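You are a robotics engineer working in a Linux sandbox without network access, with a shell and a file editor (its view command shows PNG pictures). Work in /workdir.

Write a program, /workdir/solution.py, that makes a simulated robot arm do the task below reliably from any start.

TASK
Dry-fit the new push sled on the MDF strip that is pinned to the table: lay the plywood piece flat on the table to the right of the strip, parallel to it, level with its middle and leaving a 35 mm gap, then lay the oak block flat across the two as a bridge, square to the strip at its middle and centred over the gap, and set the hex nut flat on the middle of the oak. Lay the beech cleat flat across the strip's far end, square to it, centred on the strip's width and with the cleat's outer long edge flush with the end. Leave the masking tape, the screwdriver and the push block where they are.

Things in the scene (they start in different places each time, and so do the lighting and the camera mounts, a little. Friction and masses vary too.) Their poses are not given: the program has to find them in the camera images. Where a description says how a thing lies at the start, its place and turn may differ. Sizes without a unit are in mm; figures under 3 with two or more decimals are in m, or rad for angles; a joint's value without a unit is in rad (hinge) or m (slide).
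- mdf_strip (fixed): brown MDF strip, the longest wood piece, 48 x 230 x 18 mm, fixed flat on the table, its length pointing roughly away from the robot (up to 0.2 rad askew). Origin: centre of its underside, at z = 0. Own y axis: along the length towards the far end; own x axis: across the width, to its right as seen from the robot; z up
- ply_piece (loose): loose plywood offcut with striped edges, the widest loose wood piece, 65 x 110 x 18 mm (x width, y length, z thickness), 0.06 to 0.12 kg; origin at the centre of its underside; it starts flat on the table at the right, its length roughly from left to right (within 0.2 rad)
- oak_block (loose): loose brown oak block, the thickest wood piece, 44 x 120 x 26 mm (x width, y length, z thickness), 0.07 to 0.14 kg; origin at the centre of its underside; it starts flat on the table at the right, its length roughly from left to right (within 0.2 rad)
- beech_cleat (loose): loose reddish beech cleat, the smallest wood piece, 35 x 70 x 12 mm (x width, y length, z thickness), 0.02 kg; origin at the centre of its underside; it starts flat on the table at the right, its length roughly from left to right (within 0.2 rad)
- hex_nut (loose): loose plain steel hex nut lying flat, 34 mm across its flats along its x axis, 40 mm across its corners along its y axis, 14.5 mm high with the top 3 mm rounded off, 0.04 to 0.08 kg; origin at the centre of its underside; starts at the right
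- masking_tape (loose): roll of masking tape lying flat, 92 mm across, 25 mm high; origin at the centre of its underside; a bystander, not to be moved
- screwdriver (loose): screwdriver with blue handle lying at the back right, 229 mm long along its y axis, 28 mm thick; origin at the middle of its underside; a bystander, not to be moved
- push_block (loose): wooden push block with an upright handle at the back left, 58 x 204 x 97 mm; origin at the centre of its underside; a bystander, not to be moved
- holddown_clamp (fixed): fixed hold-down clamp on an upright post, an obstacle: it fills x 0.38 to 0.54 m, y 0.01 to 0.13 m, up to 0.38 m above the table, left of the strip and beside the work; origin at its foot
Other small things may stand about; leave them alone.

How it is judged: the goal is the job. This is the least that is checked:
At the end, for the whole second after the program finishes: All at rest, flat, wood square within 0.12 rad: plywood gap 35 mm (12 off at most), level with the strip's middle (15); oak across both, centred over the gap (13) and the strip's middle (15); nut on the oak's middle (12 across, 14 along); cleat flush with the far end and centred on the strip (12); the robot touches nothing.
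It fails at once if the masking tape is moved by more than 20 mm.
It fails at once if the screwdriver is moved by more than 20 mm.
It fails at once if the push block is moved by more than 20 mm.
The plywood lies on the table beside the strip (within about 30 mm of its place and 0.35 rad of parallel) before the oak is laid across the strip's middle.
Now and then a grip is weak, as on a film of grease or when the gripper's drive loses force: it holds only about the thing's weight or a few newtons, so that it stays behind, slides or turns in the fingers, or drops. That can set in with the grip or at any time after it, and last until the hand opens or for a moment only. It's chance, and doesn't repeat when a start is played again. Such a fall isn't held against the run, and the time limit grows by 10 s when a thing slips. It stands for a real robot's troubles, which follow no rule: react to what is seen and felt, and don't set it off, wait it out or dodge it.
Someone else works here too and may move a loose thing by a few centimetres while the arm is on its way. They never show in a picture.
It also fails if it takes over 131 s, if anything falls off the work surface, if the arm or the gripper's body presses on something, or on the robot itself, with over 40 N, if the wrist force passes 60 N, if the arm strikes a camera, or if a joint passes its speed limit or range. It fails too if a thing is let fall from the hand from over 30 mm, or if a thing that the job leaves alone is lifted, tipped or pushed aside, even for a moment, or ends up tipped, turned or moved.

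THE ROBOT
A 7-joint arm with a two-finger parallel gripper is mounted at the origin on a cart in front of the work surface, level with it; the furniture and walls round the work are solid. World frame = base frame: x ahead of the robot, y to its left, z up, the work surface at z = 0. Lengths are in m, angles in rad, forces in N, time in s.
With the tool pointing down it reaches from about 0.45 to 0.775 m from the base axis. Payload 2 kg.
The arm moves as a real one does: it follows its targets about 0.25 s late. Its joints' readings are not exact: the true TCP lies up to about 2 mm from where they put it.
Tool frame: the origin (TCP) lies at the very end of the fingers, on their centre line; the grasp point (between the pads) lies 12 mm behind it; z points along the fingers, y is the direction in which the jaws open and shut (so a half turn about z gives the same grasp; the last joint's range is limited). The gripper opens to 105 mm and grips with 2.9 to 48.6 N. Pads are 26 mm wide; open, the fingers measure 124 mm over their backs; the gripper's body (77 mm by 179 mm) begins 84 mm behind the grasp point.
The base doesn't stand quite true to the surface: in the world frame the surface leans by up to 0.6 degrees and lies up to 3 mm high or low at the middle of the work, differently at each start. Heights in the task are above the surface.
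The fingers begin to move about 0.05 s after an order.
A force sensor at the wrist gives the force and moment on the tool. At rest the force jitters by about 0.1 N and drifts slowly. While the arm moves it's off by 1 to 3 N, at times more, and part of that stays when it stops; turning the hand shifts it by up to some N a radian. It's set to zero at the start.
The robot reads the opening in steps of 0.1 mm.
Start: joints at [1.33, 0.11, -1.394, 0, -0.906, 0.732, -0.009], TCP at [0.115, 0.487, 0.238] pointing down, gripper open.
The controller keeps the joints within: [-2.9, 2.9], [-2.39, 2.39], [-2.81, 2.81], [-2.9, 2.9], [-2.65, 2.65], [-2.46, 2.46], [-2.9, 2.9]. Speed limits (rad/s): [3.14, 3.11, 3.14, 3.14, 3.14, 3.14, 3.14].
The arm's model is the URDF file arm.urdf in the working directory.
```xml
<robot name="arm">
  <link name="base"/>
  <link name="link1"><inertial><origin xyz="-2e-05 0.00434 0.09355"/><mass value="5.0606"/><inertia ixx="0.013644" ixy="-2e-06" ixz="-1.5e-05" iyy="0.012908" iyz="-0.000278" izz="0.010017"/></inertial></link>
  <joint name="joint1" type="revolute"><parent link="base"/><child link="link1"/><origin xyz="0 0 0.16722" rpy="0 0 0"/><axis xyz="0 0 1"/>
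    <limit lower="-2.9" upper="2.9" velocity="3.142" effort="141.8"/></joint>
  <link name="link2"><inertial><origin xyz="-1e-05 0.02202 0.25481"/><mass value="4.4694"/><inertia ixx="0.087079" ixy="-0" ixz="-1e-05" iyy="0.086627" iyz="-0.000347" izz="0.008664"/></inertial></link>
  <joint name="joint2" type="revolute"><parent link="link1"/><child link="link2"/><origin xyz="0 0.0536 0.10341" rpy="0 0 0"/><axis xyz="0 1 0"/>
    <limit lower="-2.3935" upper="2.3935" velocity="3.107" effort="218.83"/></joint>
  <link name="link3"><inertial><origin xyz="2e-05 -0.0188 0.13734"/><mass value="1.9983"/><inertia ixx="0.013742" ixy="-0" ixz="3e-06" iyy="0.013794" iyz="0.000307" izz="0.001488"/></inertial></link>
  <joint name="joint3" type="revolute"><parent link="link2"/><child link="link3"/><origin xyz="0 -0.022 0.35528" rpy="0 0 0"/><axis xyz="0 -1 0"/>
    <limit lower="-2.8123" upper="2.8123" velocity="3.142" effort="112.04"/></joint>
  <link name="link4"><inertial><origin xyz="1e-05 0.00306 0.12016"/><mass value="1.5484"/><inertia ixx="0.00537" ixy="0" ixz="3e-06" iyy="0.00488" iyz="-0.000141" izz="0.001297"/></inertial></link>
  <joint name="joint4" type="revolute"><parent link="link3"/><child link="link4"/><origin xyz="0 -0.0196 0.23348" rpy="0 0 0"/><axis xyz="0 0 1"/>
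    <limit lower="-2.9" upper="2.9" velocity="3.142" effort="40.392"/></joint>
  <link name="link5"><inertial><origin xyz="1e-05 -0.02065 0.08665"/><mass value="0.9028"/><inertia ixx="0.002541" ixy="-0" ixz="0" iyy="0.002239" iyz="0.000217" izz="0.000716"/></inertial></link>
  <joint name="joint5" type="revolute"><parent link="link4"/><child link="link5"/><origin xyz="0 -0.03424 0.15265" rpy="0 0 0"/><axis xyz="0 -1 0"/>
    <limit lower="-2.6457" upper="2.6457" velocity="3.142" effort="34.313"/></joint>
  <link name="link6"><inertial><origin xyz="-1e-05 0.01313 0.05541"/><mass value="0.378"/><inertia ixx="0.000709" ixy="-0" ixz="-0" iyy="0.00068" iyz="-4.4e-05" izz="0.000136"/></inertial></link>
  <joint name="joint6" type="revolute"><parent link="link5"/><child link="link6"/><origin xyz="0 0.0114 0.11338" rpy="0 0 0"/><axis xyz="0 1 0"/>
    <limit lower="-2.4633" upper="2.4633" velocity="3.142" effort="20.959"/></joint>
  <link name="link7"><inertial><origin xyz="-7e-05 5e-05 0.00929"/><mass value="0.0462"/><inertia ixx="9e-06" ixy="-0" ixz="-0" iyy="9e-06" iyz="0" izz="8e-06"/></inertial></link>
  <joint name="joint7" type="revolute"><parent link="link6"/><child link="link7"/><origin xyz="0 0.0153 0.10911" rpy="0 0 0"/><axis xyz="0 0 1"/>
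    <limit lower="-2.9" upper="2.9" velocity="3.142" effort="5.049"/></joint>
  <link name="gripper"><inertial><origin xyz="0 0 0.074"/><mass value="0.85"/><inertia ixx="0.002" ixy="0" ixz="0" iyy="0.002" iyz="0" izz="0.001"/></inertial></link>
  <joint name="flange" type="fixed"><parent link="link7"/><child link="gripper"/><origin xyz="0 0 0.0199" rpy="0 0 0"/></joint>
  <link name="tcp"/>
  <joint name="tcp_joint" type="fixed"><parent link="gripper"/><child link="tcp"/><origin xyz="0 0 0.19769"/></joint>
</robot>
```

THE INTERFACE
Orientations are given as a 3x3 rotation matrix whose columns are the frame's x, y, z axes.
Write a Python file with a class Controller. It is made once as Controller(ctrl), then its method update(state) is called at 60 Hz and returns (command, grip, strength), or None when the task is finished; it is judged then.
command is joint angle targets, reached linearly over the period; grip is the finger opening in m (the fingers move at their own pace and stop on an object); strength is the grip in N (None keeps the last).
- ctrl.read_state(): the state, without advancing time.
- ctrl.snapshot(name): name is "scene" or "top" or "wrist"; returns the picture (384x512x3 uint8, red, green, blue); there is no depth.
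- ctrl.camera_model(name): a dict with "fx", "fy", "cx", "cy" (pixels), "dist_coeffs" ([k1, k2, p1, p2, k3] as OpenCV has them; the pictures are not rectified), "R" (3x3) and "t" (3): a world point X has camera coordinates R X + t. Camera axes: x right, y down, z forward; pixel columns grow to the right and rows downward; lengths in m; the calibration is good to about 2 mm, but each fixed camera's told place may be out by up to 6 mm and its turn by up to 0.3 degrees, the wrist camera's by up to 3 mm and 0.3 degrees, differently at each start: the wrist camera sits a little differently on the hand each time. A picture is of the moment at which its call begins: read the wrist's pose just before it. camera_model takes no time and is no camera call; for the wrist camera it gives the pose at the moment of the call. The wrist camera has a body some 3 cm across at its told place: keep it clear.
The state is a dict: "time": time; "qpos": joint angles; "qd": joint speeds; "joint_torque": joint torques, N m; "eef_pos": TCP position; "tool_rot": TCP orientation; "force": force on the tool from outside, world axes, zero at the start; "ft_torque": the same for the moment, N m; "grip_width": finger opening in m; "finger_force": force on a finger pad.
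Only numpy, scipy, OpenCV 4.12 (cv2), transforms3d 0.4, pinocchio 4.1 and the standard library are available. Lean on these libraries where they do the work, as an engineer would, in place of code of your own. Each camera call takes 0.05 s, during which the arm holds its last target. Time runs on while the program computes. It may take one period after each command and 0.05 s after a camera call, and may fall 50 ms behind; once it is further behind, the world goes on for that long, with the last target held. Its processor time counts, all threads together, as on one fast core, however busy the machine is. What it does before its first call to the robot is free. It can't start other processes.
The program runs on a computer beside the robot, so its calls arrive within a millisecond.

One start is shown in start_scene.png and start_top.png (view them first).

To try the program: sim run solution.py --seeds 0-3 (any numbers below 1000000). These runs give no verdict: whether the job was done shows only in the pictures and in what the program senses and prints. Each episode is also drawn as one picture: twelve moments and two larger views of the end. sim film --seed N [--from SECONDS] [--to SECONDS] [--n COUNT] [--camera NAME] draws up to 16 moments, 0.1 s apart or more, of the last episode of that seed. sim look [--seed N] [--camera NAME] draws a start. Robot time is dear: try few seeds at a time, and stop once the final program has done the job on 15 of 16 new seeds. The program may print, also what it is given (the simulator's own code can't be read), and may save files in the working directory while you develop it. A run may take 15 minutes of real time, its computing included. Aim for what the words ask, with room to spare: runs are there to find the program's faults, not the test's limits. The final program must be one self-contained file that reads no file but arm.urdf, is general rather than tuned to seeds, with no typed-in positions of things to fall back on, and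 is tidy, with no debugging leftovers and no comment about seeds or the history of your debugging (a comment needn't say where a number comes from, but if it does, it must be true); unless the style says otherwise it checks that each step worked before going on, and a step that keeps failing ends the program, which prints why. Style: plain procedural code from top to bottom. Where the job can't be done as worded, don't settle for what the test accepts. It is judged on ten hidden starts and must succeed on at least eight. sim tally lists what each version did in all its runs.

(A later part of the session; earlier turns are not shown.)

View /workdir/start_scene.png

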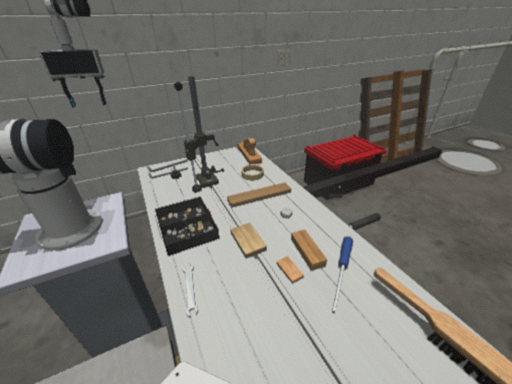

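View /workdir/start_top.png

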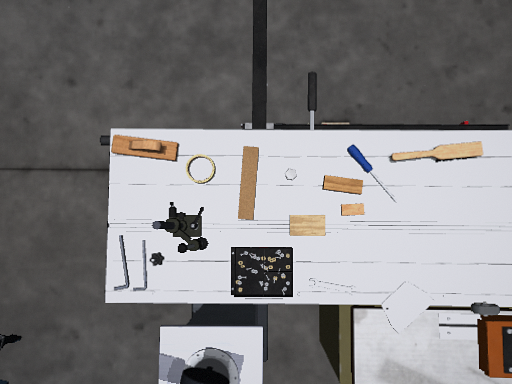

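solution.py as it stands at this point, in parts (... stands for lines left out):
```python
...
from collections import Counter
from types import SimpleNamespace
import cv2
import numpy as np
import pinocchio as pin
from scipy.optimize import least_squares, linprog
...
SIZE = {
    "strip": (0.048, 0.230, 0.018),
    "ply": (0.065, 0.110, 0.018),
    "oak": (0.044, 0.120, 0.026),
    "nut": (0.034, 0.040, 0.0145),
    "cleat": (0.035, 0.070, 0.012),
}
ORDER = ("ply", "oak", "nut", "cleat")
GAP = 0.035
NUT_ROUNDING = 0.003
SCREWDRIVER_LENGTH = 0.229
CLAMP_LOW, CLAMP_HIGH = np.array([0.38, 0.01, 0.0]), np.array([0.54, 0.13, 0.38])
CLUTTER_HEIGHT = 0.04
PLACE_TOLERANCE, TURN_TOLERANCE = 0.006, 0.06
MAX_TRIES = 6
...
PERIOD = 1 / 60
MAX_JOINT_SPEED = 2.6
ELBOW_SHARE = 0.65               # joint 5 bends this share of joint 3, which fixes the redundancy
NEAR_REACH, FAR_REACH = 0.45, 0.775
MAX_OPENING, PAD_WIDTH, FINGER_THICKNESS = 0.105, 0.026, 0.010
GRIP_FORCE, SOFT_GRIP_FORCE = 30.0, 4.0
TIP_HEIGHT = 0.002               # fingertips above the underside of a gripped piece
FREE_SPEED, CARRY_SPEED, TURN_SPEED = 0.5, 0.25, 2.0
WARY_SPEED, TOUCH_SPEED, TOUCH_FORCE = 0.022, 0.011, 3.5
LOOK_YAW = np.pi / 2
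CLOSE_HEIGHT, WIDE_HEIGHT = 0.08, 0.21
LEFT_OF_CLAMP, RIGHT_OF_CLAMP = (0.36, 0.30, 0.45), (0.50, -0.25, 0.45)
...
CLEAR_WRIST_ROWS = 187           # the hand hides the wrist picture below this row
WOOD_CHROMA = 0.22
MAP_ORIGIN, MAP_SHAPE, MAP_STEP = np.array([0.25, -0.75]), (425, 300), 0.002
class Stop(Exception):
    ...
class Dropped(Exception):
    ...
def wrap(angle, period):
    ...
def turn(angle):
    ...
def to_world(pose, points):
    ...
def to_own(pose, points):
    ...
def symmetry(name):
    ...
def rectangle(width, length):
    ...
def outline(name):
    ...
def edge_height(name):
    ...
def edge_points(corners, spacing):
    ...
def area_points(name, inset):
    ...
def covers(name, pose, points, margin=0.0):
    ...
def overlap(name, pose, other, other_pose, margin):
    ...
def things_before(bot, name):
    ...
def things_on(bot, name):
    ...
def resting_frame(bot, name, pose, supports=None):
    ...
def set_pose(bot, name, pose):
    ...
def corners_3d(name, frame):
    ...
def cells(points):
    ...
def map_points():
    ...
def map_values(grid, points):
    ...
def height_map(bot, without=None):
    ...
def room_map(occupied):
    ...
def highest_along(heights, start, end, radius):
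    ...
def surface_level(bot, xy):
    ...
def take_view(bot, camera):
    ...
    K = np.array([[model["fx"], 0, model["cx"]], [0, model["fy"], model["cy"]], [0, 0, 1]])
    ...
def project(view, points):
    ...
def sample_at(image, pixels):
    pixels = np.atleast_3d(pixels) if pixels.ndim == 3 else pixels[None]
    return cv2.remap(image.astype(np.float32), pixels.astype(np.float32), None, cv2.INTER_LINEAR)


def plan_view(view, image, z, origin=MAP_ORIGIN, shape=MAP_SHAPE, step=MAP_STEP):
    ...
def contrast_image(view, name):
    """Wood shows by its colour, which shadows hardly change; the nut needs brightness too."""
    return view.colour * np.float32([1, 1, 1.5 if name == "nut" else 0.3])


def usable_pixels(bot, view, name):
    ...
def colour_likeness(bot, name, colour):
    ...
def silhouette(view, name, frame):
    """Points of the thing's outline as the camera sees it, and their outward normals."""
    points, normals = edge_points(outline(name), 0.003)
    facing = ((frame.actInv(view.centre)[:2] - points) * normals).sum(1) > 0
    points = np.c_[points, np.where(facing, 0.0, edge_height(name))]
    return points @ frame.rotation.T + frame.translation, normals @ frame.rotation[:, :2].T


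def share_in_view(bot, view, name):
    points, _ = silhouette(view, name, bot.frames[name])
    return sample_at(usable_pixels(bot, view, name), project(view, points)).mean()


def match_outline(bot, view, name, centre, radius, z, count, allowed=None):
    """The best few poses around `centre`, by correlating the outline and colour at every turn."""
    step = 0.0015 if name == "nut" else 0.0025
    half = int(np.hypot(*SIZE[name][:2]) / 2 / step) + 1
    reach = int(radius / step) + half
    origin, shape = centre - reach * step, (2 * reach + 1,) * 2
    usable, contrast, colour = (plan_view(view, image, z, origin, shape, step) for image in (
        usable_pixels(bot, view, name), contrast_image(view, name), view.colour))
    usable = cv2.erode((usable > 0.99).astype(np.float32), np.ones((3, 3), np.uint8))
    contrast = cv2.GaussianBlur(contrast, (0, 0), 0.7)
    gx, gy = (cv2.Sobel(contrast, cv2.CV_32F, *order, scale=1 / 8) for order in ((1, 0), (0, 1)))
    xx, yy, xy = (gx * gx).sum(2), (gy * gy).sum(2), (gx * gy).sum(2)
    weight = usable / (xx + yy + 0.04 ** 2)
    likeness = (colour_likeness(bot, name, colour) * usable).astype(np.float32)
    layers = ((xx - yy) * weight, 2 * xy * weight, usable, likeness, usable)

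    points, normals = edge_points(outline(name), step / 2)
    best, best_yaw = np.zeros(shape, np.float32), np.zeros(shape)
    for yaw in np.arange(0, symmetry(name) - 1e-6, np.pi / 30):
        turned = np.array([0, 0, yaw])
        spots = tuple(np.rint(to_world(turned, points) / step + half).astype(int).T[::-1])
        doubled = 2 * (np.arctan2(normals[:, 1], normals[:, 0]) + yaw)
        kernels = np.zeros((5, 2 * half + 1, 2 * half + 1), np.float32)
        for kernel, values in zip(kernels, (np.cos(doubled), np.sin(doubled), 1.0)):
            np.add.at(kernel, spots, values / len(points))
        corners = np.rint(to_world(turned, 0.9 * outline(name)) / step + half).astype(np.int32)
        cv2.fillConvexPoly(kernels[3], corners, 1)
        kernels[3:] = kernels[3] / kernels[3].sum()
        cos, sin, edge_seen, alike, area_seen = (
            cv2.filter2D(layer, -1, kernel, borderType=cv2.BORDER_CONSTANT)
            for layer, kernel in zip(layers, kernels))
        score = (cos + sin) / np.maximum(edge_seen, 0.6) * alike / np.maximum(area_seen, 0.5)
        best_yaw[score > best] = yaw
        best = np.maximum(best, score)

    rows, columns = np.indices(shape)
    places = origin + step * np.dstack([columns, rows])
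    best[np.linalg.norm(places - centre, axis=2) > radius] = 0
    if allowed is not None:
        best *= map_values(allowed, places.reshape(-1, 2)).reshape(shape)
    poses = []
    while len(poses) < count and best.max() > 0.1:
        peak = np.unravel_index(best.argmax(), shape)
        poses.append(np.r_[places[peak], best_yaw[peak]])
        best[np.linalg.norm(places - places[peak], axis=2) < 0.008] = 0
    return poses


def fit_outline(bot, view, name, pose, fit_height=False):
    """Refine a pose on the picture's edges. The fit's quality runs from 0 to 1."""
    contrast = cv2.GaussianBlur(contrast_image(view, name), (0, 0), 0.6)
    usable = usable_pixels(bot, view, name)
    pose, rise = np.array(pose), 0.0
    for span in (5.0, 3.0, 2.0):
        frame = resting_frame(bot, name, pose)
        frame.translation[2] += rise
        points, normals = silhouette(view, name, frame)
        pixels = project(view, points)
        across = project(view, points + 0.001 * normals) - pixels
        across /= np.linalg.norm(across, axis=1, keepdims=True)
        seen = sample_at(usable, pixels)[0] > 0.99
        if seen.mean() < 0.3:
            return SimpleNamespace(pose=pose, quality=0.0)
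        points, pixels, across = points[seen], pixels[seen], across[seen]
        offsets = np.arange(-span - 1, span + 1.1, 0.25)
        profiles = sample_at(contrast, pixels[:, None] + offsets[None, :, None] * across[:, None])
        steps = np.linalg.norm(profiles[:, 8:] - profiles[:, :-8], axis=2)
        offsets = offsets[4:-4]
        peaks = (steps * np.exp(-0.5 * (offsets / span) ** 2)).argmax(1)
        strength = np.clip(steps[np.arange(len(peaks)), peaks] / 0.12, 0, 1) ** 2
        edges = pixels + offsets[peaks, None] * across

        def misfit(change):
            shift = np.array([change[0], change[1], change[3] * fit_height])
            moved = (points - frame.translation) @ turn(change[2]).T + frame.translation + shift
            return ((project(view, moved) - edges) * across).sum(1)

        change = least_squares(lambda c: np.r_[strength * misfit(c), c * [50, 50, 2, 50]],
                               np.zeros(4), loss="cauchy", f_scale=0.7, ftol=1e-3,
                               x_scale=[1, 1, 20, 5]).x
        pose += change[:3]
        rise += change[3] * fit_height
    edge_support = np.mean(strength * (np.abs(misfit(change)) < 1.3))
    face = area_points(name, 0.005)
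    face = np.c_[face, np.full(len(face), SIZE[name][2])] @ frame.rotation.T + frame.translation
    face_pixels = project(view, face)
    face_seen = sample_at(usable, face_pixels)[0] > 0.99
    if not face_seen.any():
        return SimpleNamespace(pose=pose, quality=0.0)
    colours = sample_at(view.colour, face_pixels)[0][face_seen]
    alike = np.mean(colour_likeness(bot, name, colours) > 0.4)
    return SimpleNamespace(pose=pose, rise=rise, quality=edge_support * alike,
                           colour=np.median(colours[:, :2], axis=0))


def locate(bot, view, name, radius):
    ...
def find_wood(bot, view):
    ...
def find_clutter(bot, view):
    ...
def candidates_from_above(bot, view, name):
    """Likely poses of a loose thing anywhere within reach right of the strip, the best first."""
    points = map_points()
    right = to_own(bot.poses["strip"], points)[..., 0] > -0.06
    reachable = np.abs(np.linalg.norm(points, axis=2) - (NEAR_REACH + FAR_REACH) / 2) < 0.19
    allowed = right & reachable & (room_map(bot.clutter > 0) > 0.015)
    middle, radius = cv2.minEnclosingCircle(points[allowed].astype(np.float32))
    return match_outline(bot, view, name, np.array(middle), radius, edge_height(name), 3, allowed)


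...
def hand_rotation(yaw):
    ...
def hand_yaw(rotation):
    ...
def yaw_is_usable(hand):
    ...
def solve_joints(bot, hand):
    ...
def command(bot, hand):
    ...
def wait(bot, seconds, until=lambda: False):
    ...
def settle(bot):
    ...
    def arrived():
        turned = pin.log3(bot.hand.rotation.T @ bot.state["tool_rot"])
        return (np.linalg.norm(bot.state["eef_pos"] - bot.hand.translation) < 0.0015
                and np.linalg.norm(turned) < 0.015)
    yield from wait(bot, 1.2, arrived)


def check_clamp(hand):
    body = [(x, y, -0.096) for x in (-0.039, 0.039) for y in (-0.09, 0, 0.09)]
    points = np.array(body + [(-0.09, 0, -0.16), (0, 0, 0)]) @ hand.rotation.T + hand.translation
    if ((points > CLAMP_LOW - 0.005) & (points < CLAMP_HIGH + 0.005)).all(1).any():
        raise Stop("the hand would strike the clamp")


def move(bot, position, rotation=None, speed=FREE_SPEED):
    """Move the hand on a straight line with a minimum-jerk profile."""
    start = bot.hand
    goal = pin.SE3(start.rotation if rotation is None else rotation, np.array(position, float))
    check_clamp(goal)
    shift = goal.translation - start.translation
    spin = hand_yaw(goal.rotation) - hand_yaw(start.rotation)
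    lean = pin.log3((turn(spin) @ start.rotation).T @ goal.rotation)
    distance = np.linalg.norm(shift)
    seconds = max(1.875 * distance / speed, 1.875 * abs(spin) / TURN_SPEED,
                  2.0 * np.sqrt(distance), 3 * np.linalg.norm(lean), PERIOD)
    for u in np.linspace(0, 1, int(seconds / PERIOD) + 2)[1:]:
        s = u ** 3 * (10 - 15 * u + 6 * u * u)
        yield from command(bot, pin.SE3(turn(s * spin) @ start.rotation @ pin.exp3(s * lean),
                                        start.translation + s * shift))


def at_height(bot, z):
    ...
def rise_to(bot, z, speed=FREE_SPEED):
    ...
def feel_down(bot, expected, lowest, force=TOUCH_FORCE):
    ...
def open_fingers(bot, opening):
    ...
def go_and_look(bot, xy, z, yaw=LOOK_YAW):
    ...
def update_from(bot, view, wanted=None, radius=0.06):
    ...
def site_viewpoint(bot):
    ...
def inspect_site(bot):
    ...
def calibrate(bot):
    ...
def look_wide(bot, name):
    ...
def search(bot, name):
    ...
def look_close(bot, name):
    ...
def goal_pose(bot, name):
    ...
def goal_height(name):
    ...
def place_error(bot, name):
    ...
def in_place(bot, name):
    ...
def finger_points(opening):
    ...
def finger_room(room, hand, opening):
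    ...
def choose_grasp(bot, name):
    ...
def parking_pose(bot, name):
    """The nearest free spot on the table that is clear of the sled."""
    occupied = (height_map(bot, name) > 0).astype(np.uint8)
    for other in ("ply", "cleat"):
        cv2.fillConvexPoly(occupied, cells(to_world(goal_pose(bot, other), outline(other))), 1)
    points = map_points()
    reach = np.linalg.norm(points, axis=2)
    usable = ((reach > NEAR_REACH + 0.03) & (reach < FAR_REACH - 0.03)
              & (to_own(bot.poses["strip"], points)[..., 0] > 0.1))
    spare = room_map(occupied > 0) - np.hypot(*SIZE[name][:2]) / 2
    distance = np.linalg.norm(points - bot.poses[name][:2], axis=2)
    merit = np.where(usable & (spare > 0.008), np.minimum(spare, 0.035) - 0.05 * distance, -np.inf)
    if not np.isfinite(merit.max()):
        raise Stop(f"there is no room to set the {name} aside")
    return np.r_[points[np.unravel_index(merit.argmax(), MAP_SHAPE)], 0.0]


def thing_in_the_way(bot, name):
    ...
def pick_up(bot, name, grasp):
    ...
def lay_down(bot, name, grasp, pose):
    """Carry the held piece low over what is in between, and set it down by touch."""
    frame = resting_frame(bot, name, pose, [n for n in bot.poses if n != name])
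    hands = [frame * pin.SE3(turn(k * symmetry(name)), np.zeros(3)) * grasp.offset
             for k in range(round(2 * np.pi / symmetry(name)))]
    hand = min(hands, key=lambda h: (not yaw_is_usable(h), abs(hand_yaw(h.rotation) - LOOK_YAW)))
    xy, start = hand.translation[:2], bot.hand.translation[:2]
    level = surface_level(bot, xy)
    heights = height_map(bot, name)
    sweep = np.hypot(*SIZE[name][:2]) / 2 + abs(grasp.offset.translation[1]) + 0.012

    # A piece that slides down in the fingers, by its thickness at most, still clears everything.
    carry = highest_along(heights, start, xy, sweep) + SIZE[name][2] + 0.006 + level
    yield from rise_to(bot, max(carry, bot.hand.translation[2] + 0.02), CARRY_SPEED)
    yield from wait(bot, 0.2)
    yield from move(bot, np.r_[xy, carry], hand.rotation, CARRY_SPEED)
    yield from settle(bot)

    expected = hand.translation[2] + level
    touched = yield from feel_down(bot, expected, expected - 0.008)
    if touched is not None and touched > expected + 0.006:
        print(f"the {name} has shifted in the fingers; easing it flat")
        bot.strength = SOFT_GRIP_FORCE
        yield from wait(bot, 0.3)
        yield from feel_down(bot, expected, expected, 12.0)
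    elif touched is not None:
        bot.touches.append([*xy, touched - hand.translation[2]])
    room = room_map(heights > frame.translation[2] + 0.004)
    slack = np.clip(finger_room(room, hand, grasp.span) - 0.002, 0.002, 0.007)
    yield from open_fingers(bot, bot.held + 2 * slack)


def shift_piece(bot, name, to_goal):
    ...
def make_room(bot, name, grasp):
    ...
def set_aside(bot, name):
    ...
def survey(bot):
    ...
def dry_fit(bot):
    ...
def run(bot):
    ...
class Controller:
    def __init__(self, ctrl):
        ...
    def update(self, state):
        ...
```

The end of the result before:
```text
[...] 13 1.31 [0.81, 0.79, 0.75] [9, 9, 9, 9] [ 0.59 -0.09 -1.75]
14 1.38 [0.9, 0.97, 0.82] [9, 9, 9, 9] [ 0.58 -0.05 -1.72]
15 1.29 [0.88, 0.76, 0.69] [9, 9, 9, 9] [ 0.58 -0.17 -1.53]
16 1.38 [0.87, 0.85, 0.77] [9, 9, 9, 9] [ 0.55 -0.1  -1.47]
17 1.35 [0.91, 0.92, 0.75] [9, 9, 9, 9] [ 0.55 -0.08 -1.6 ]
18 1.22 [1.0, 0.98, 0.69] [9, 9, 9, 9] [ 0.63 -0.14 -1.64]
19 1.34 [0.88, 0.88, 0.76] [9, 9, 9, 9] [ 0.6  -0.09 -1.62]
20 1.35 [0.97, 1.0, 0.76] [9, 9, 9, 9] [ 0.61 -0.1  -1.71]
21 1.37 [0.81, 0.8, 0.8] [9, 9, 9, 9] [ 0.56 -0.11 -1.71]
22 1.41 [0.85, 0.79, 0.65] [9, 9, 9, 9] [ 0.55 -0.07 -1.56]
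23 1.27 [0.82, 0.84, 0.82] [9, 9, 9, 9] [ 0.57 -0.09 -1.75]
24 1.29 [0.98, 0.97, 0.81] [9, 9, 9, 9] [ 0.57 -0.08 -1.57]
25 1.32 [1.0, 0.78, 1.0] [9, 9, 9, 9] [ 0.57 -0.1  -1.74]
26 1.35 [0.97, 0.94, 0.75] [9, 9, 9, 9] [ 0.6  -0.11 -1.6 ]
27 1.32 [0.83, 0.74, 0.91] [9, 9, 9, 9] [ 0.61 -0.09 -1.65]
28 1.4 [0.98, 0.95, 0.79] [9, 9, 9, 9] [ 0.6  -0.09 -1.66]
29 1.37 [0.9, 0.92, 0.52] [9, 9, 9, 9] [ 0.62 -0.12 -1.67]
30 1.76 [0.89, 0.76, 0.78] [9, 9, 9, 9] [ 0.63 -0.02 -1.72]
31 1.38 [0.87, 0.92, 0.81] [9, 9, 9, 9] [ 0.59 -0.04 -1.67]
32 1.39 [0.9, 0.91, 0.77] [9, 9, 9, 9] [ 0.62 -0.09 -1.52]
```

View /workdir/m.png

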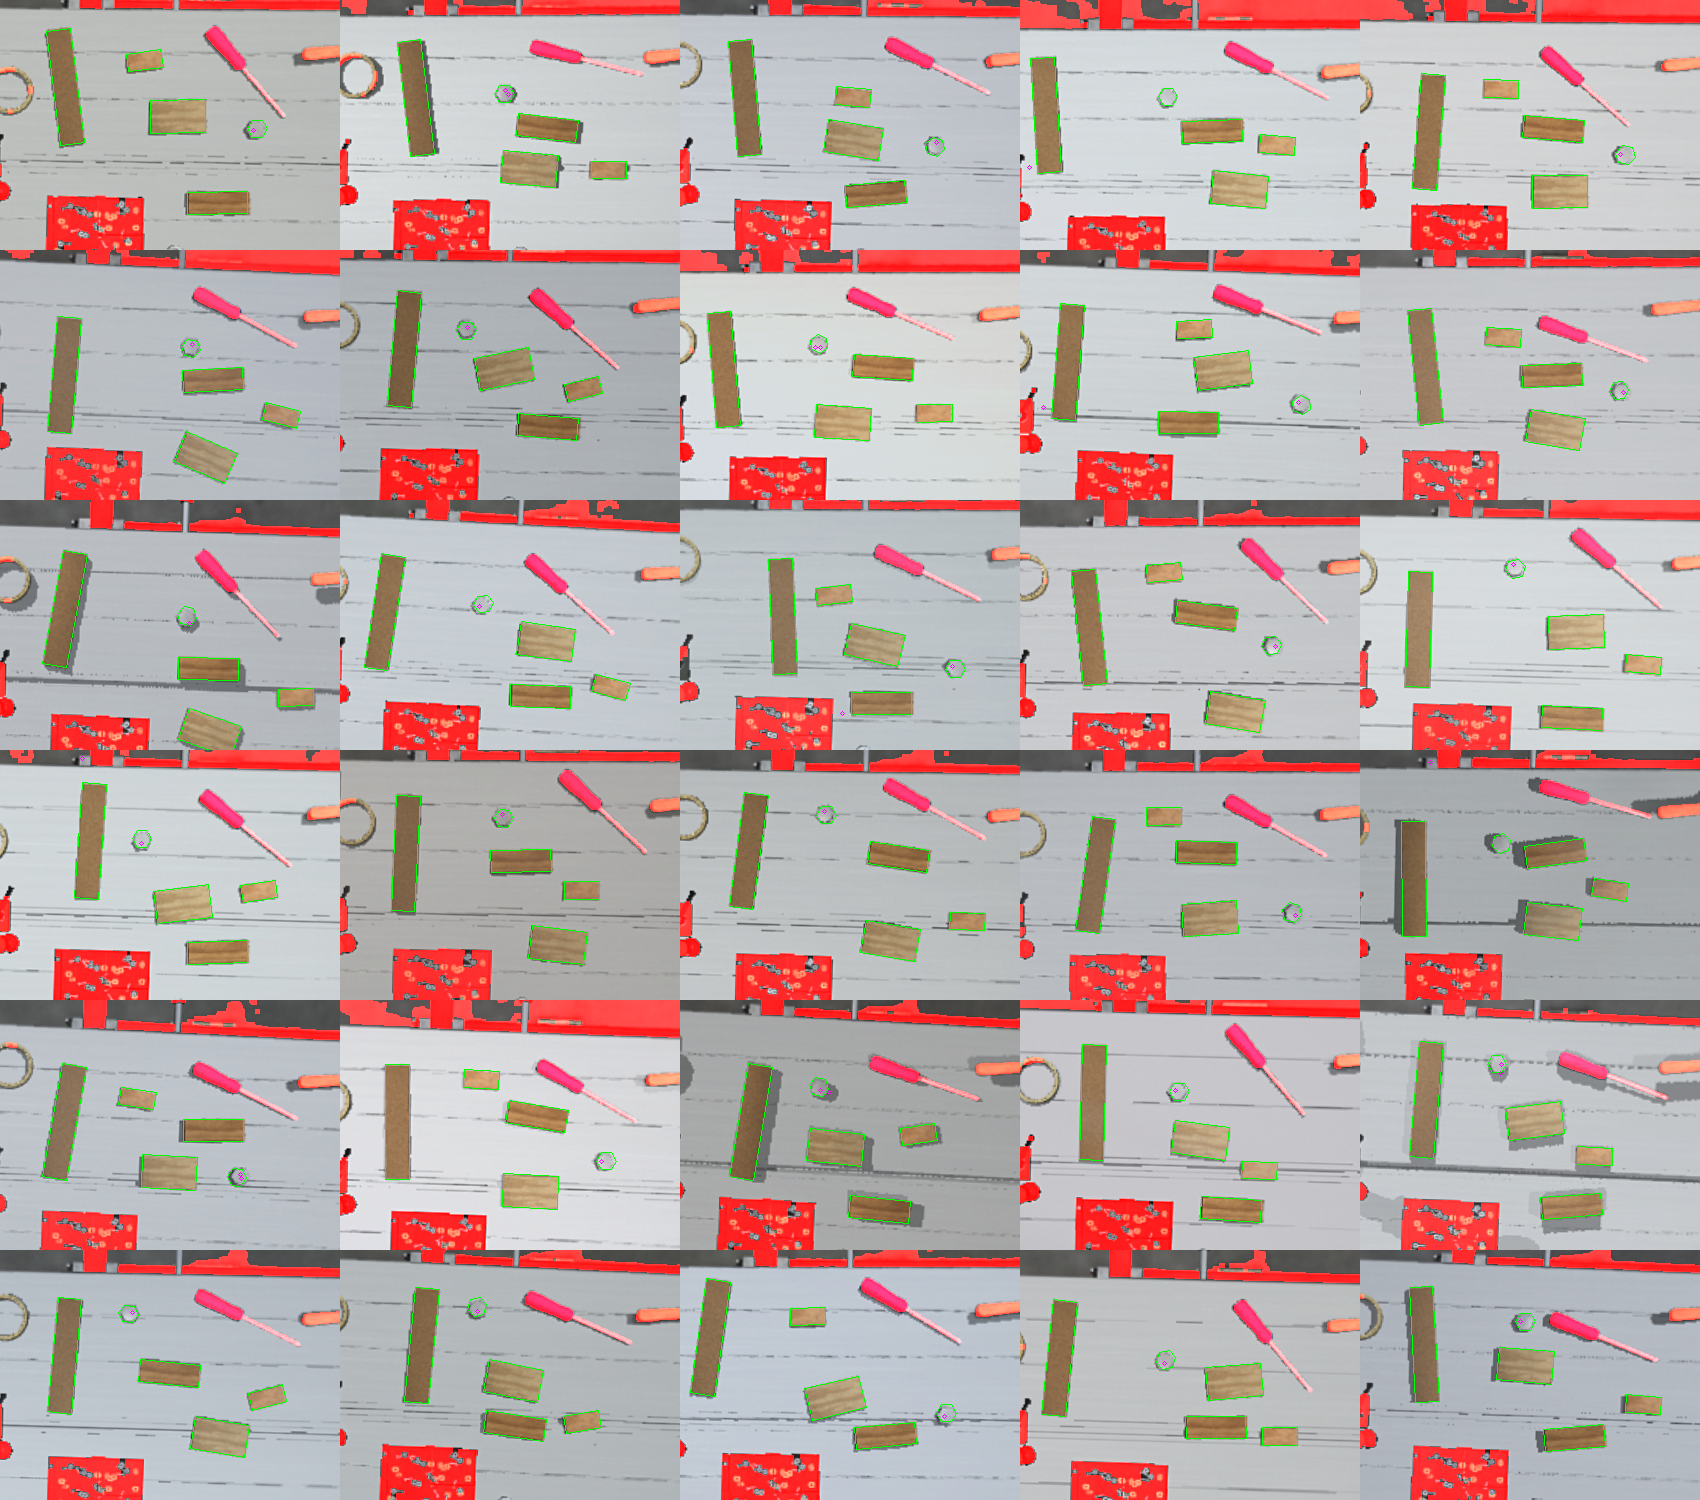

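```bash
cd /workdir; python3 - <<'E'
s=open('solution.py').read()
s=s.replace("""    edge_support = np.mean(strength * (np.abs(misfit(change)) < 1.3))
""","""    along = across[:, ::-1] * [1, -1]
    sideways = sample_at(contrast, edges + along)[0] - sample_at(contrast, edges - along)[0]
    parallel = np.linalg.norm(sideways, axis=1) < 0.4 * contrasts
    edge_support = np.mean(strength * parallel * (np.abs(misfit(change)) < 1.5))
""")
s=s.replace("""        strength = np.clip(steps[np.arange(len(peaks)), peaks] / 0.12, 0, 1) ** 2
""","""        contrasts = steps[np.arange(len(peaks)), peaks]
        strength = np.clip(contrasts / 0.1, 0, 1) ** 2
""")
s=s.replace("axis=2) < 0.008] = 0","axis=2) < radius / 8] = 0")
s=s.replace("""    pixels = np.atleast_3d(pixels) if pixels.ndim == 3 else pixels[None]
""","""    pixels = pixels if pixels.ndim == 3 else pixels[None]
""")
open('solution.py','w').write(s)
E
cat > dev/wrap.py <<'E'

# ---- recording wrapper (development only)
import pickle, time as _t, copy as _c, os as _os
np.set_printoptions(precision=4,suppress=True,linewidth=200)
REC=[]; TR=[]
_locate,_fit,_take,_feel,_cal,_run,_pick=locate,fit_outline,take_view,feel_down,calibrate,run,pick_up
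class _Ctl:
    def __init__(s,c): s.c=c; s.read_state=c.read_state; s.camera_model=c.camera_model
    def snapshot(s,n): s.last=s.c.snapshot(n); return s.last
def take_view(bot,cam):
    v=_take(bot,cam); v.t=bot.state['time']
    REC.append(dict(t=v.t,cam=cam,im=bot.ctrl.last,model=bot.ctrl.camera_model(cam),P=v.P.copy(),centre=v.centre,tool=v.tool,poses=_c.deepcopy(bot.poses),colours=_c.deepcopy(bot.colours),res=[]))
    return v
Q=[]
def fit_outline(*a,**k):
    f=_fit(*a,**k); Q.append(round(float(f.quality),2)); return f
def locate(bot,view,name,r):
    Q.clear(); p=bot.poses[name]; t=_t.process_time(); ok=_locate(bot,view,name,r); d=(bot.poses[name]-p)
    if VERB or not ok or max(Q)<.8 or np.abs(d[:2]).max()>.005: print(f'{view.t:.1f} {name} ok={ok} q={Q} p={bot.poses[name]} d={(d[:2]*1e3).round(1)} z={bot.frames[name].translation[2]:.3f} cpu={_t.process_time()-t:.2f}')
    REC[-1]['res'].append((name,ok,max(Q),corners_3d(name,bot.frames[name]))); return ok
def feel_down(bot,e,l,*a):
    r=yield from _feel(bot,e,l,*a)
    if VERB or r is None or abs(r-e)>.004: print(f"{bot.state['time']:.1f} feel exp={e:.4f} got={r}")
    return r
def calibrate(bot):
    yield from _cal(bot); print('cal',bot.wrist_shift,bot.top_shift,bot.poses['strip'])
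def pick_up(bot,n,g):
    t=bot.state['time']; r=yield from _pick(bot,n,g); print(f"{t:.1f}-{bot.state['time']:.1f} pick {n} {r} free={g.free:.4f} w={bot.state['grip_width']:.4f}"); return r
def run(bot):
    bot.ctrl=_Ctl(bot.ctrl)
    for c in _run(bot):
        s=bot.state; TR.append(np.r_[s['time'],s['eef_pos'],bot.hand.translation,s['force'],s['grip_width'],s['finger_force']]); yield c
    k=f"{bot.poses['strip'][0]*1e4:.0f}_{-bot.poses['strip'][1]*1e4:.0f}"
    pickle.dump((REC,np.array(TR)),open(f'dev/rec/{k}.pkl','wb')); print('rec',k)
E
mkdir -p dev/rec
cat > dev/go.sh <<'E'
#!/bin/bash
cd /workdir; (cat solution.py; echo "VERB=${VERB:-0}"; cat dev/wrap.py $EXTRA) > dev/traced.py; sim run dev/traced.py --seeds $1
E
chmod +x dev/go.sh
cat > dev/show.py <<'E'
import sys,pickle,cv2,numpy as np
R,T=pickle.load(open(f'dev/rec/{sys.argv[1]}.pkl','rb')); out=[]
t0,t1=(float(x) for x in sys.argv[2:4]) if len(sys.argv)>2 else (0,999)
for r in R:
    if r['cam']!='wrist' or not t0<=r['t']<=t1: continue
    m=r['model']; K=np.array([[m['fx'],0,m['cx']],[0,m['fy'],m['cy']],[0,0,1]])
    im=cv2.resize(cv2.undistort(r['im'],K,m['dist_coeffs'])[:210,:,::-1],None,fx=1.25,fy=1.25)
    for n,ok,q,c in r['res']:
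        p=c@r['P'][:,:3].T+r['P'][:,3]; p=(p[:,:2]/p[:,2:]+.5)*1.25-.5
        for x in p[len(p)//2:]: cv2.circle(im,np.rint(x).astype(int).tolist(),2,(0,255,0) if ok else (0,0,255),-1)
    cv2.putText(im,f"{r['t']:.1f} "+' '.join(f'{n}:{q}' for n,ok,q,c in r['res']),(3,255),0,.5,(255,255,0)); out.append(im)
while len(out)%3: out.append(out[0]*0)
cv2.imwrite('m.png',np.vstack([np.hstack(out[i:i+3]) for i in range(0,len(out),3)]))
E
VERB=1 dev/go.sh 8
```

```text
seed 8: ran (64.65 s, 5.22 s of it while the program computed)
  peaks (forces smoothed over 0.04 s; joint_speed as a share of its limit): {'wrist_N': 14.61, 'joint_speed': 0.69}; upsets: ['ply_piece was moved 16 mm at 8.6 s']
  printed:
    7.6 strip ok=True q=[0.98] p=[ 0.5704 -0.0479 -1.4925] d=[0.6 0.8] z=0.000 cpu=0.01
    cal [-0.0012 -0.0002 -0.004 ] [0.0011 0.003  0.    ] [ 0.5709 -0.0457 -1.4925]
    9.5 ply ok=True q=[0.04, 1.0, 0.99, 0.63] p=[ 0.473  -0.2714  3.0581] d=[ 8.3 12.9] z=0.000 cpu=0.19
    9.5 nut ok=True q=[0.45, 0.86, 0.71, 0.36] p=[ 0.6224 -0.2356  0.2075] d=[0.2 0.4] z=0.000 cpu=0.10
    10.6 ply ok=True q=[1.0] p=[ 0.4729 -0.2712  3.0576] d=[-0.1  0.2] z=0.000 cpu=0.01
    10.6 nut ok=True q=[0.78, 0.94, 0.8, 0.84] p=[ 0.6227 -0.2352  0.2052] d=[0.3 0.4] z=0.000 cpu=0.10
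    14.0 feel exp=0.0000 got=-0.0008897925480033878
    10.6-14.6 pick ply True free=0.0090 w=0.0648
    19.8 feel exp=0.0011 got=-0.0014510316256850092
    22.4 ply ok=True q=[0.97] p=[ 0.5775 -0.1367 -1.4947] d=[-0.5  0.2] z=0.000 cpu=0.01
    24.1 oak ok=True q=[1.0] p=[ 0.5743 -0.3644 -0.0812] d=[-0.8 -0.1] z=0.000 cpu=0.01
    27.8 feel exp=-0.0016 got=-0.001384792733654409
    24.1-28.3 pick oak True free=0.0090 w=0.0439
    33.4 feel exp=0.0168 got=0.016369534582010972
    35.5 ply ok=True q=[0.97] p=[ 0.5775 -0.1368 -1.4939] d=[-0. -0.] z=0.000 cpu=0.01
    35.5 oak ok=True q=[0.84, 0.84, 0.74, 0.76] p=[ 0.5753 -0.0881  0.0785] d=[ 1.2 -1. ] z=0.018 cpu=0.20
    37.2 nut ok=True q=[0.76, 0.81, 0.33, 0.18] p=[ 0.6187 -0.2368  0.1934] d=[-4.  -1.6] z=0.000 cpu=0.08
    40.3 feel exp=-0.0025 got=-0.0016646301813391957
    37.2-40.9 pick nut True free=0.0090 w=0.0341
    44.7 feel exp=0.0425 got=0.042329425920338865
    46.7 ply ok=True q=[0.91] p=[ 0.5775 -0.1368 -1.4945] d=[0. 0.] z=0.000 cpu=0.01
    46.7 oak ok=True q=[0.84, 0.81, 0.86, 0.84] p=[ 0.6184 -0.0467  1.6423] d=[43.  41.4] z=0.018 cpu=0.20
    46.7 nut ok=False q=[0.45, 0.52, 0.36, 0.33] p=[ 0.5753 -0.0881  0.0783] d=[0. 0.] z=0.044 cpu=0.10
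    47.8 ply ok=True q=[0.63, 0.63, 0.64, 0.63] p=[ 0.5773 -0.1367  1.647 ] d=[-0.1  0.1] z=0.000 cpu=0.18
    47.8 oak ok=True q=[0.75, 0.75, 0.67, 0.62] p=[ 0.6189 -0.0464  1.6453] d=[0.5 0.3] z=0.018 cpu=0.18
    47.8 nut ok=False q=[0.36, 0.36, 0.16, 0.31] p=[ 0.5753 -0.0881  0.0783] d=[0. 0.] z=0.044 cpu=0.14
    57.0 ply ok=True q=[0.81, 0.81, 0.8, 0.81] p=[ 0.5774 -0.1367  1.6476] d=[ 0.1 -0.1] z=0.000 cpu=0.18
    57.0 oak ok=True q=[0.76, 0.76, 0.67, 0.62] p=[ 0.6185 -0.0463  1.6454] d=[-0.4  0.1] z=0.018 cpu=0.19
    57.0 nut ok=False q=[0.55, 0.36, 0.17, 0.41] p=[ 0.5725 -0.085   0.1047] d=[0. 0.] z=0.022 cpu=0.14
    60.0 cleat ok=True q=[0.96] p=[ 0.4885 -0.4696 -3.1591] d=[ 4.9 -1.8] z=0.000 cpu=0.01
    60.0 nut ok=False q=[0.35, 0.29, 0.36, 0.4] p=[ 0.1945 -0.457   0.5236] d=[0. 0.] z=0.000 cpu=0.12
    63.0 oak ok=True q=[0.83, 0.83, 0.67, 0.66] p=[ 0.6241 -0.0406  1.6488] d=[5.6 5.7] z=0.018 cpu=0.18
    63.0 nut ok=False q=[0.16, 0.28, 0.25, 0.4] p=[0.6655 0.005  0.2094] d=[0. 0.] z=0.000 cpu=0.12
    stopped: the nut cannot be found lying flat
    rec 5709_457
seed 8 drawn, picture: /workdir/pics/film_5_8.png
1 run
```

```bash
cd /workdir; python3 dev/show.py 5709_457
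```

View /workdir/m.png

View /workdir/pics/film_5_8.png

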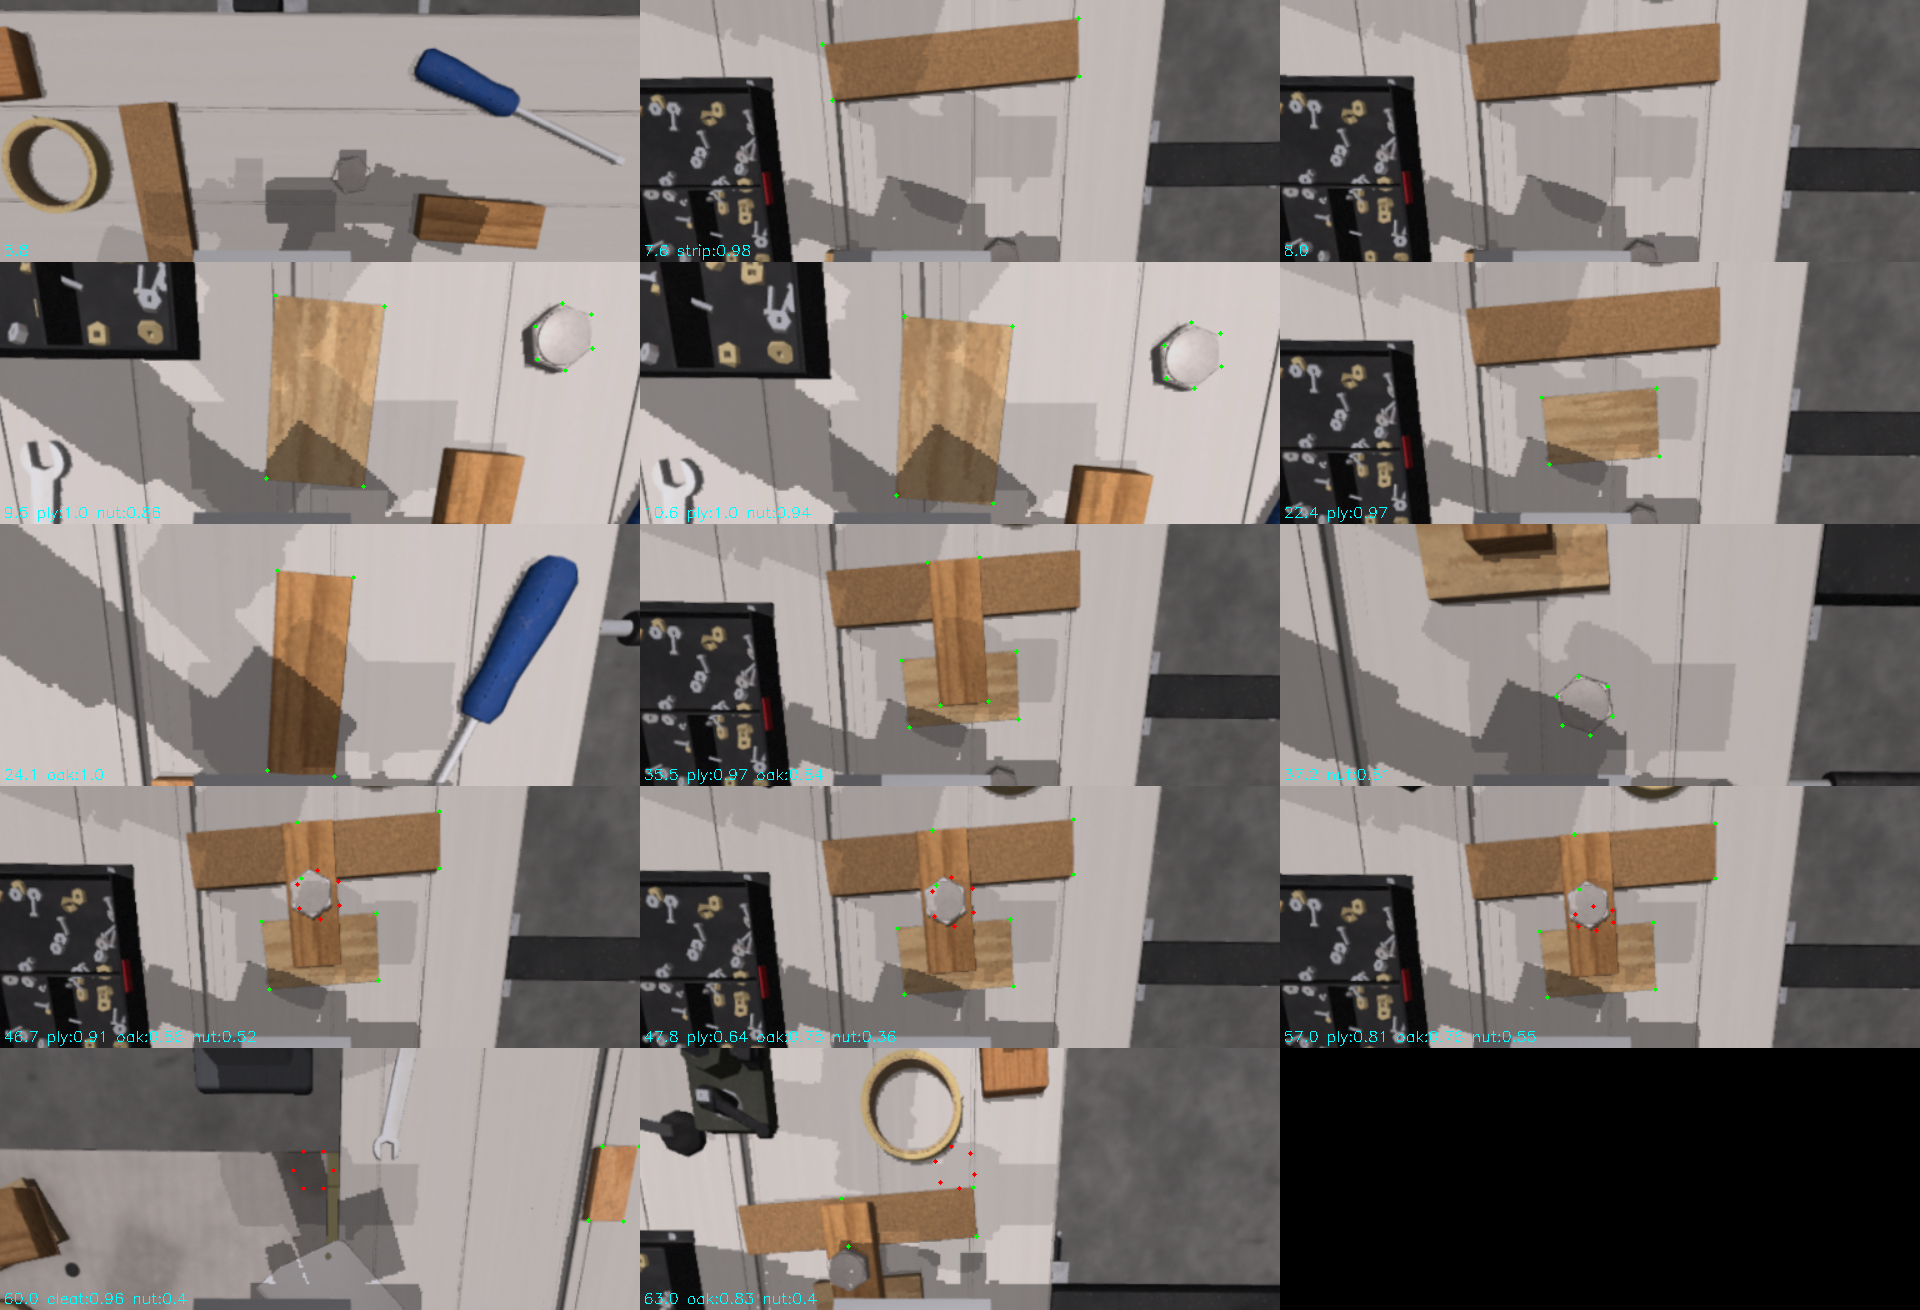

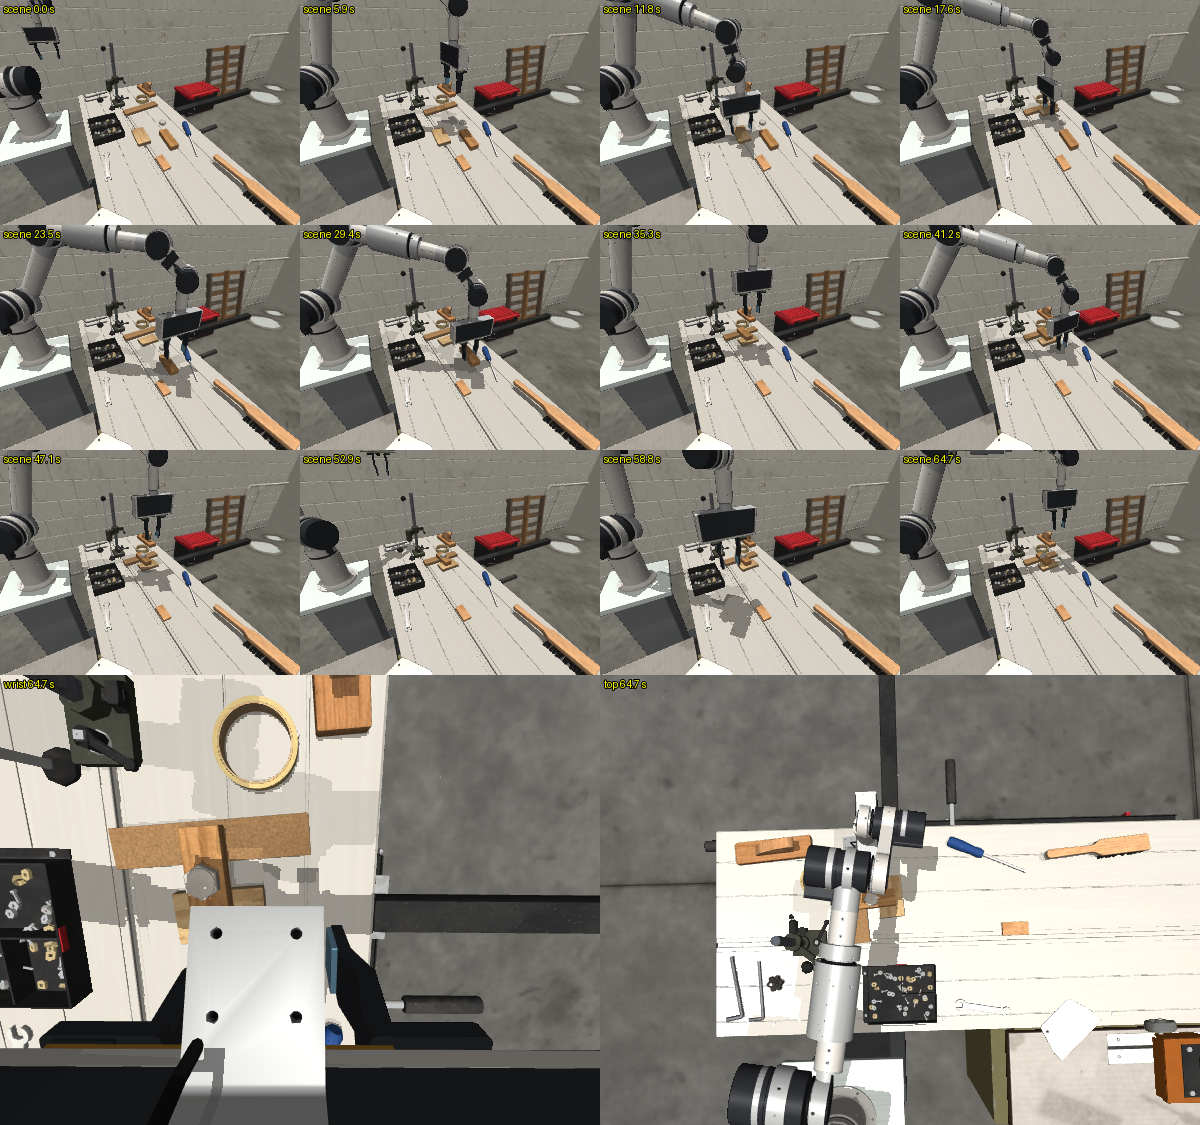

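```bash
cd /workdir; python3 - <<'E'
s=open('solution.py').read()
def rep(a,b):
    global s
    assert s.count(a)==1,a
    s=s.replace(a,b)
rep("""def share_in_view(""","""def unexplained_pixels(bot, view, name):
    \"\"\"Where an edge counts as evidence: not on the outline of a thing that was laid earlier.\"\"\"
    unexplained = np.ones(view.valid.shape, np.uint8)
    for other in things_before(bot, name):
        if other not in bot.unsure:
            pixels = project(view, silhouette(view, other, bot.frames[other])[0])
            cv2.polylines(unexplained, [np.rint(pixels).astype(np.int32)], True, 0, 3)
    return unexplained


def share_in_view(""")
rep("""    usable, contrast, colour = (plan_view(view, image, z, origin, shape, step) for image in (
        usable_pixels(bot, view, name), contrast_image(view, name), view.colour))
""","""    usable, unexplained, contrast, colour = (
        plan_view(view, image, z, origin, shape, step) for image in (
            usable_pixels(bot, view, name), unexplained_pixels(bot, view, name),
            contrast_image(view, name), view.colour))
""")
rep("weight = usable / (xx","weight = usable * unexplained / (xx")
rep("""    edge_support = np.mean(strength * parallel * (np.abs(misfit(change)) < 1.5))
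""","""    counted = sample_at(unexplained_pixels(bot, view, name), edges)[0]
    support = counted * strength * parallel * (np.abs(misfit(change)) < 1.5)
    edge_support = support.sum() / max(counted.sum(), 0.75 * len(counted))
""")
rep("""    return view.colour * np.float32([1, 1, 1.5 if name == "nut" else 0.3])""","""    weights = np.float32([1, 1, 1.5 if name == "nut" else 0.3])
    return cv2.GaussianBlur(view.colour * weights, (0, 0), 0.6)""")
rep("contrast = cv2.GaussianBlur(contrast_image(view, name), (0, 0), 0.6)","contrast = contrast_image(view, name)")
rep("contrast = cv2.GaussianBlur(contrast, (0, 0), 0.7)","contrast = cv2.GaussianBlur(contrast, (0, 0), 0.6)")
rep("""(room_map(bot.clutter > 0) > 0.015)
""","""(room_map(bot.clutter > 0) > 0.015)
    allowed[[0, -1]] = allowed[:, [0, -1]] = False
""")
rep("(reach < FAR_REACH - 0.03)","(reach < FAR_REACH - 0.05)")
rep('''def check_clamp(hand):
    body = [(x, y, -0.096) for x in (-0.039, 0.039) for y in (-0.09, 0, 0.09)]
    points = np.array(body + [(-0.09, 0, -0.16), (0, 0, 0)]) @ hand.rotation.T + hand.translation
    if ((points > CLAMP_LOW - 0.005) & (points < CLAMP_HIGH + 0.005)).all(1).any():
        raise Stop("the hand would strike the clamp")
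''','''def strikes_clamp(hand):
    body = [(x, y, -0.096) for x in (-0.039, 0.039) for y in np.linspace(-0.09, 0.09, 9)]
    camera = [(-0.089, y, -0.16) for y in (-0.025, 0.01)]
    points = np.array(body + camera + [(0, 0, 0)]) @ hand.rotation.T + hand.translation
    return ((points > CLAMP_LOW) & (points < CLAMP_HIGH)).all(1).any()
''')
rep("""    check_clamp(goal)
""","""    if strikes_clamp(goal):
        raise Stop("the hand would strike the clamp")
""")
rep("""    hand = min(hands, key=lambda h: (not yaw_is_usable(h), abs(hand_yaw(h.rotation) - LOOK_YAW)))
""","""    hand = min(hands, key=lambda h: (strikes_clamp(h), not yaw_is_usable(h),
                                     abs(hand_yaw(h.rotation) - LOOK_YAW)))
""")
open('solution.py','w').write(s)
E
cat > dev/replay.py <<'E'
import sys,pickle; sys.path.insert(0,'.')
from solution import *
np.set_printoptions(precision=4,suppress=True,linewidth=200)
class C:
    def read_state(s): return dict(tool_rot=s.r['tool'],qpos=np.zeros(7),eef_pos=np.zeros(3))
    def camera_model(s,n): return s.r['model']
    def snapshot(s,n): return s.r['im']
def load(r):
    c=C(); c.r=r; b=Controller(c).bot; v=take_view(b,r['cam']); v.P=r['P']; v.centre=r['centre']; b.colours=dict(r['colours'])
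    for n,p in r['poses'].items(): set_pose(b,n,p)
    return b,v
if __name__=='__main__':
  for k in sys.argv[1:]:
    R,T=pickle.load(open(f'dev/rec/{k}.pkl','rb'))
    for r in R[3:]:
        if r['cam']!='wrist' or r['t']>47 and k=='5709_457': continue
        b,v=load(r)
        for n in ORDER:
            if share_in_view(b,v,n)>.65:
                p=b.poses[n]; f=fit_outline(b,v,n,p)
                g=[fit_outline(b,v,n,x) for x in match_outline(b,v,n,p[:2],.12,b.frames[n].translation[2]+edge_height(n),5)]
                print(f"{r['t']:.1f}",n,f'{f.quality:.2f}',((f.pose-p)[:2]*1e3).round(1),'|',[(round(float(x.quality),2),round(np.linalg.norm((x.pose-p)[:2])*1e3)) for x in g])
E
python3 dev/replay.py 5709_457
```

```text
9.5 ply 0.04 [-2.  -0.7] | [(1.0, 15), (0.63, 12), (0.63, 9), (0.56, 38), (0.59, 23)]
9.5 nut 0.45 [0.8 1.3] | [(0.86, 1), (0.41, 37), (0.22, 93), (0.26, 37), (0.05, 72)]
10.6 ply 1.00 [-0.1  0.2] | [(1.0, 0), (0.74, 5), (0.71, 19), (0.67, 36), (0.44, 22)]
10.6 nut 0.78 [-0.3 -0.3] | [(0.94, 1), (0.29, 37), (0.22, 81), (0.26, 37), (0.13, 37)]
22.4 ply 0.97 [-0.5  0.2] | [(0.97, 1), (0.46, 20), (0.46, 16), (0.39, 27), (0.3, 33)]
24.1 oak 1.00 [-0.8 -0.1] | [(1.0, 1), (0.8, 15), (0.78, 30), (0.56, 16), (0.74, 49)]
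35.5 ply 0.97 [-0. -0.] | [(0.97, 0), (0.45, 33), (0.46, 33), (0.34, 20), (0.33, 17)]
35.5 oak 0.85 [ 1.2 -1. ] | [(0.86, 2), (0.6, 19), (0.46, 12), (0.36, 33), (0.0, 60)]
37.2 nut 0.76 [-3.7 -1.6] | [(0.81, 4), (0.33, 35), (0.39, 79), (0.19, 83), (0.18, 52)]
46.7 ply 0.91 [0. 0.] | [(0.91, 0), (0.43, 33), (0.44, 33), (0.24, 26), (0.3, 18)]
46.7 oak 0.85 [-5.8 -0.1] | [(0.84, 6), (0.01, 60), (0.5, 19), (0.44, 11), (0.14, 50)]
46.7 nut 0.69 [-6.3  1.3] | [(0.78, 7), (0.17, 122), (0.4, 102), (0.04, 83), (0.05, 91)]
```

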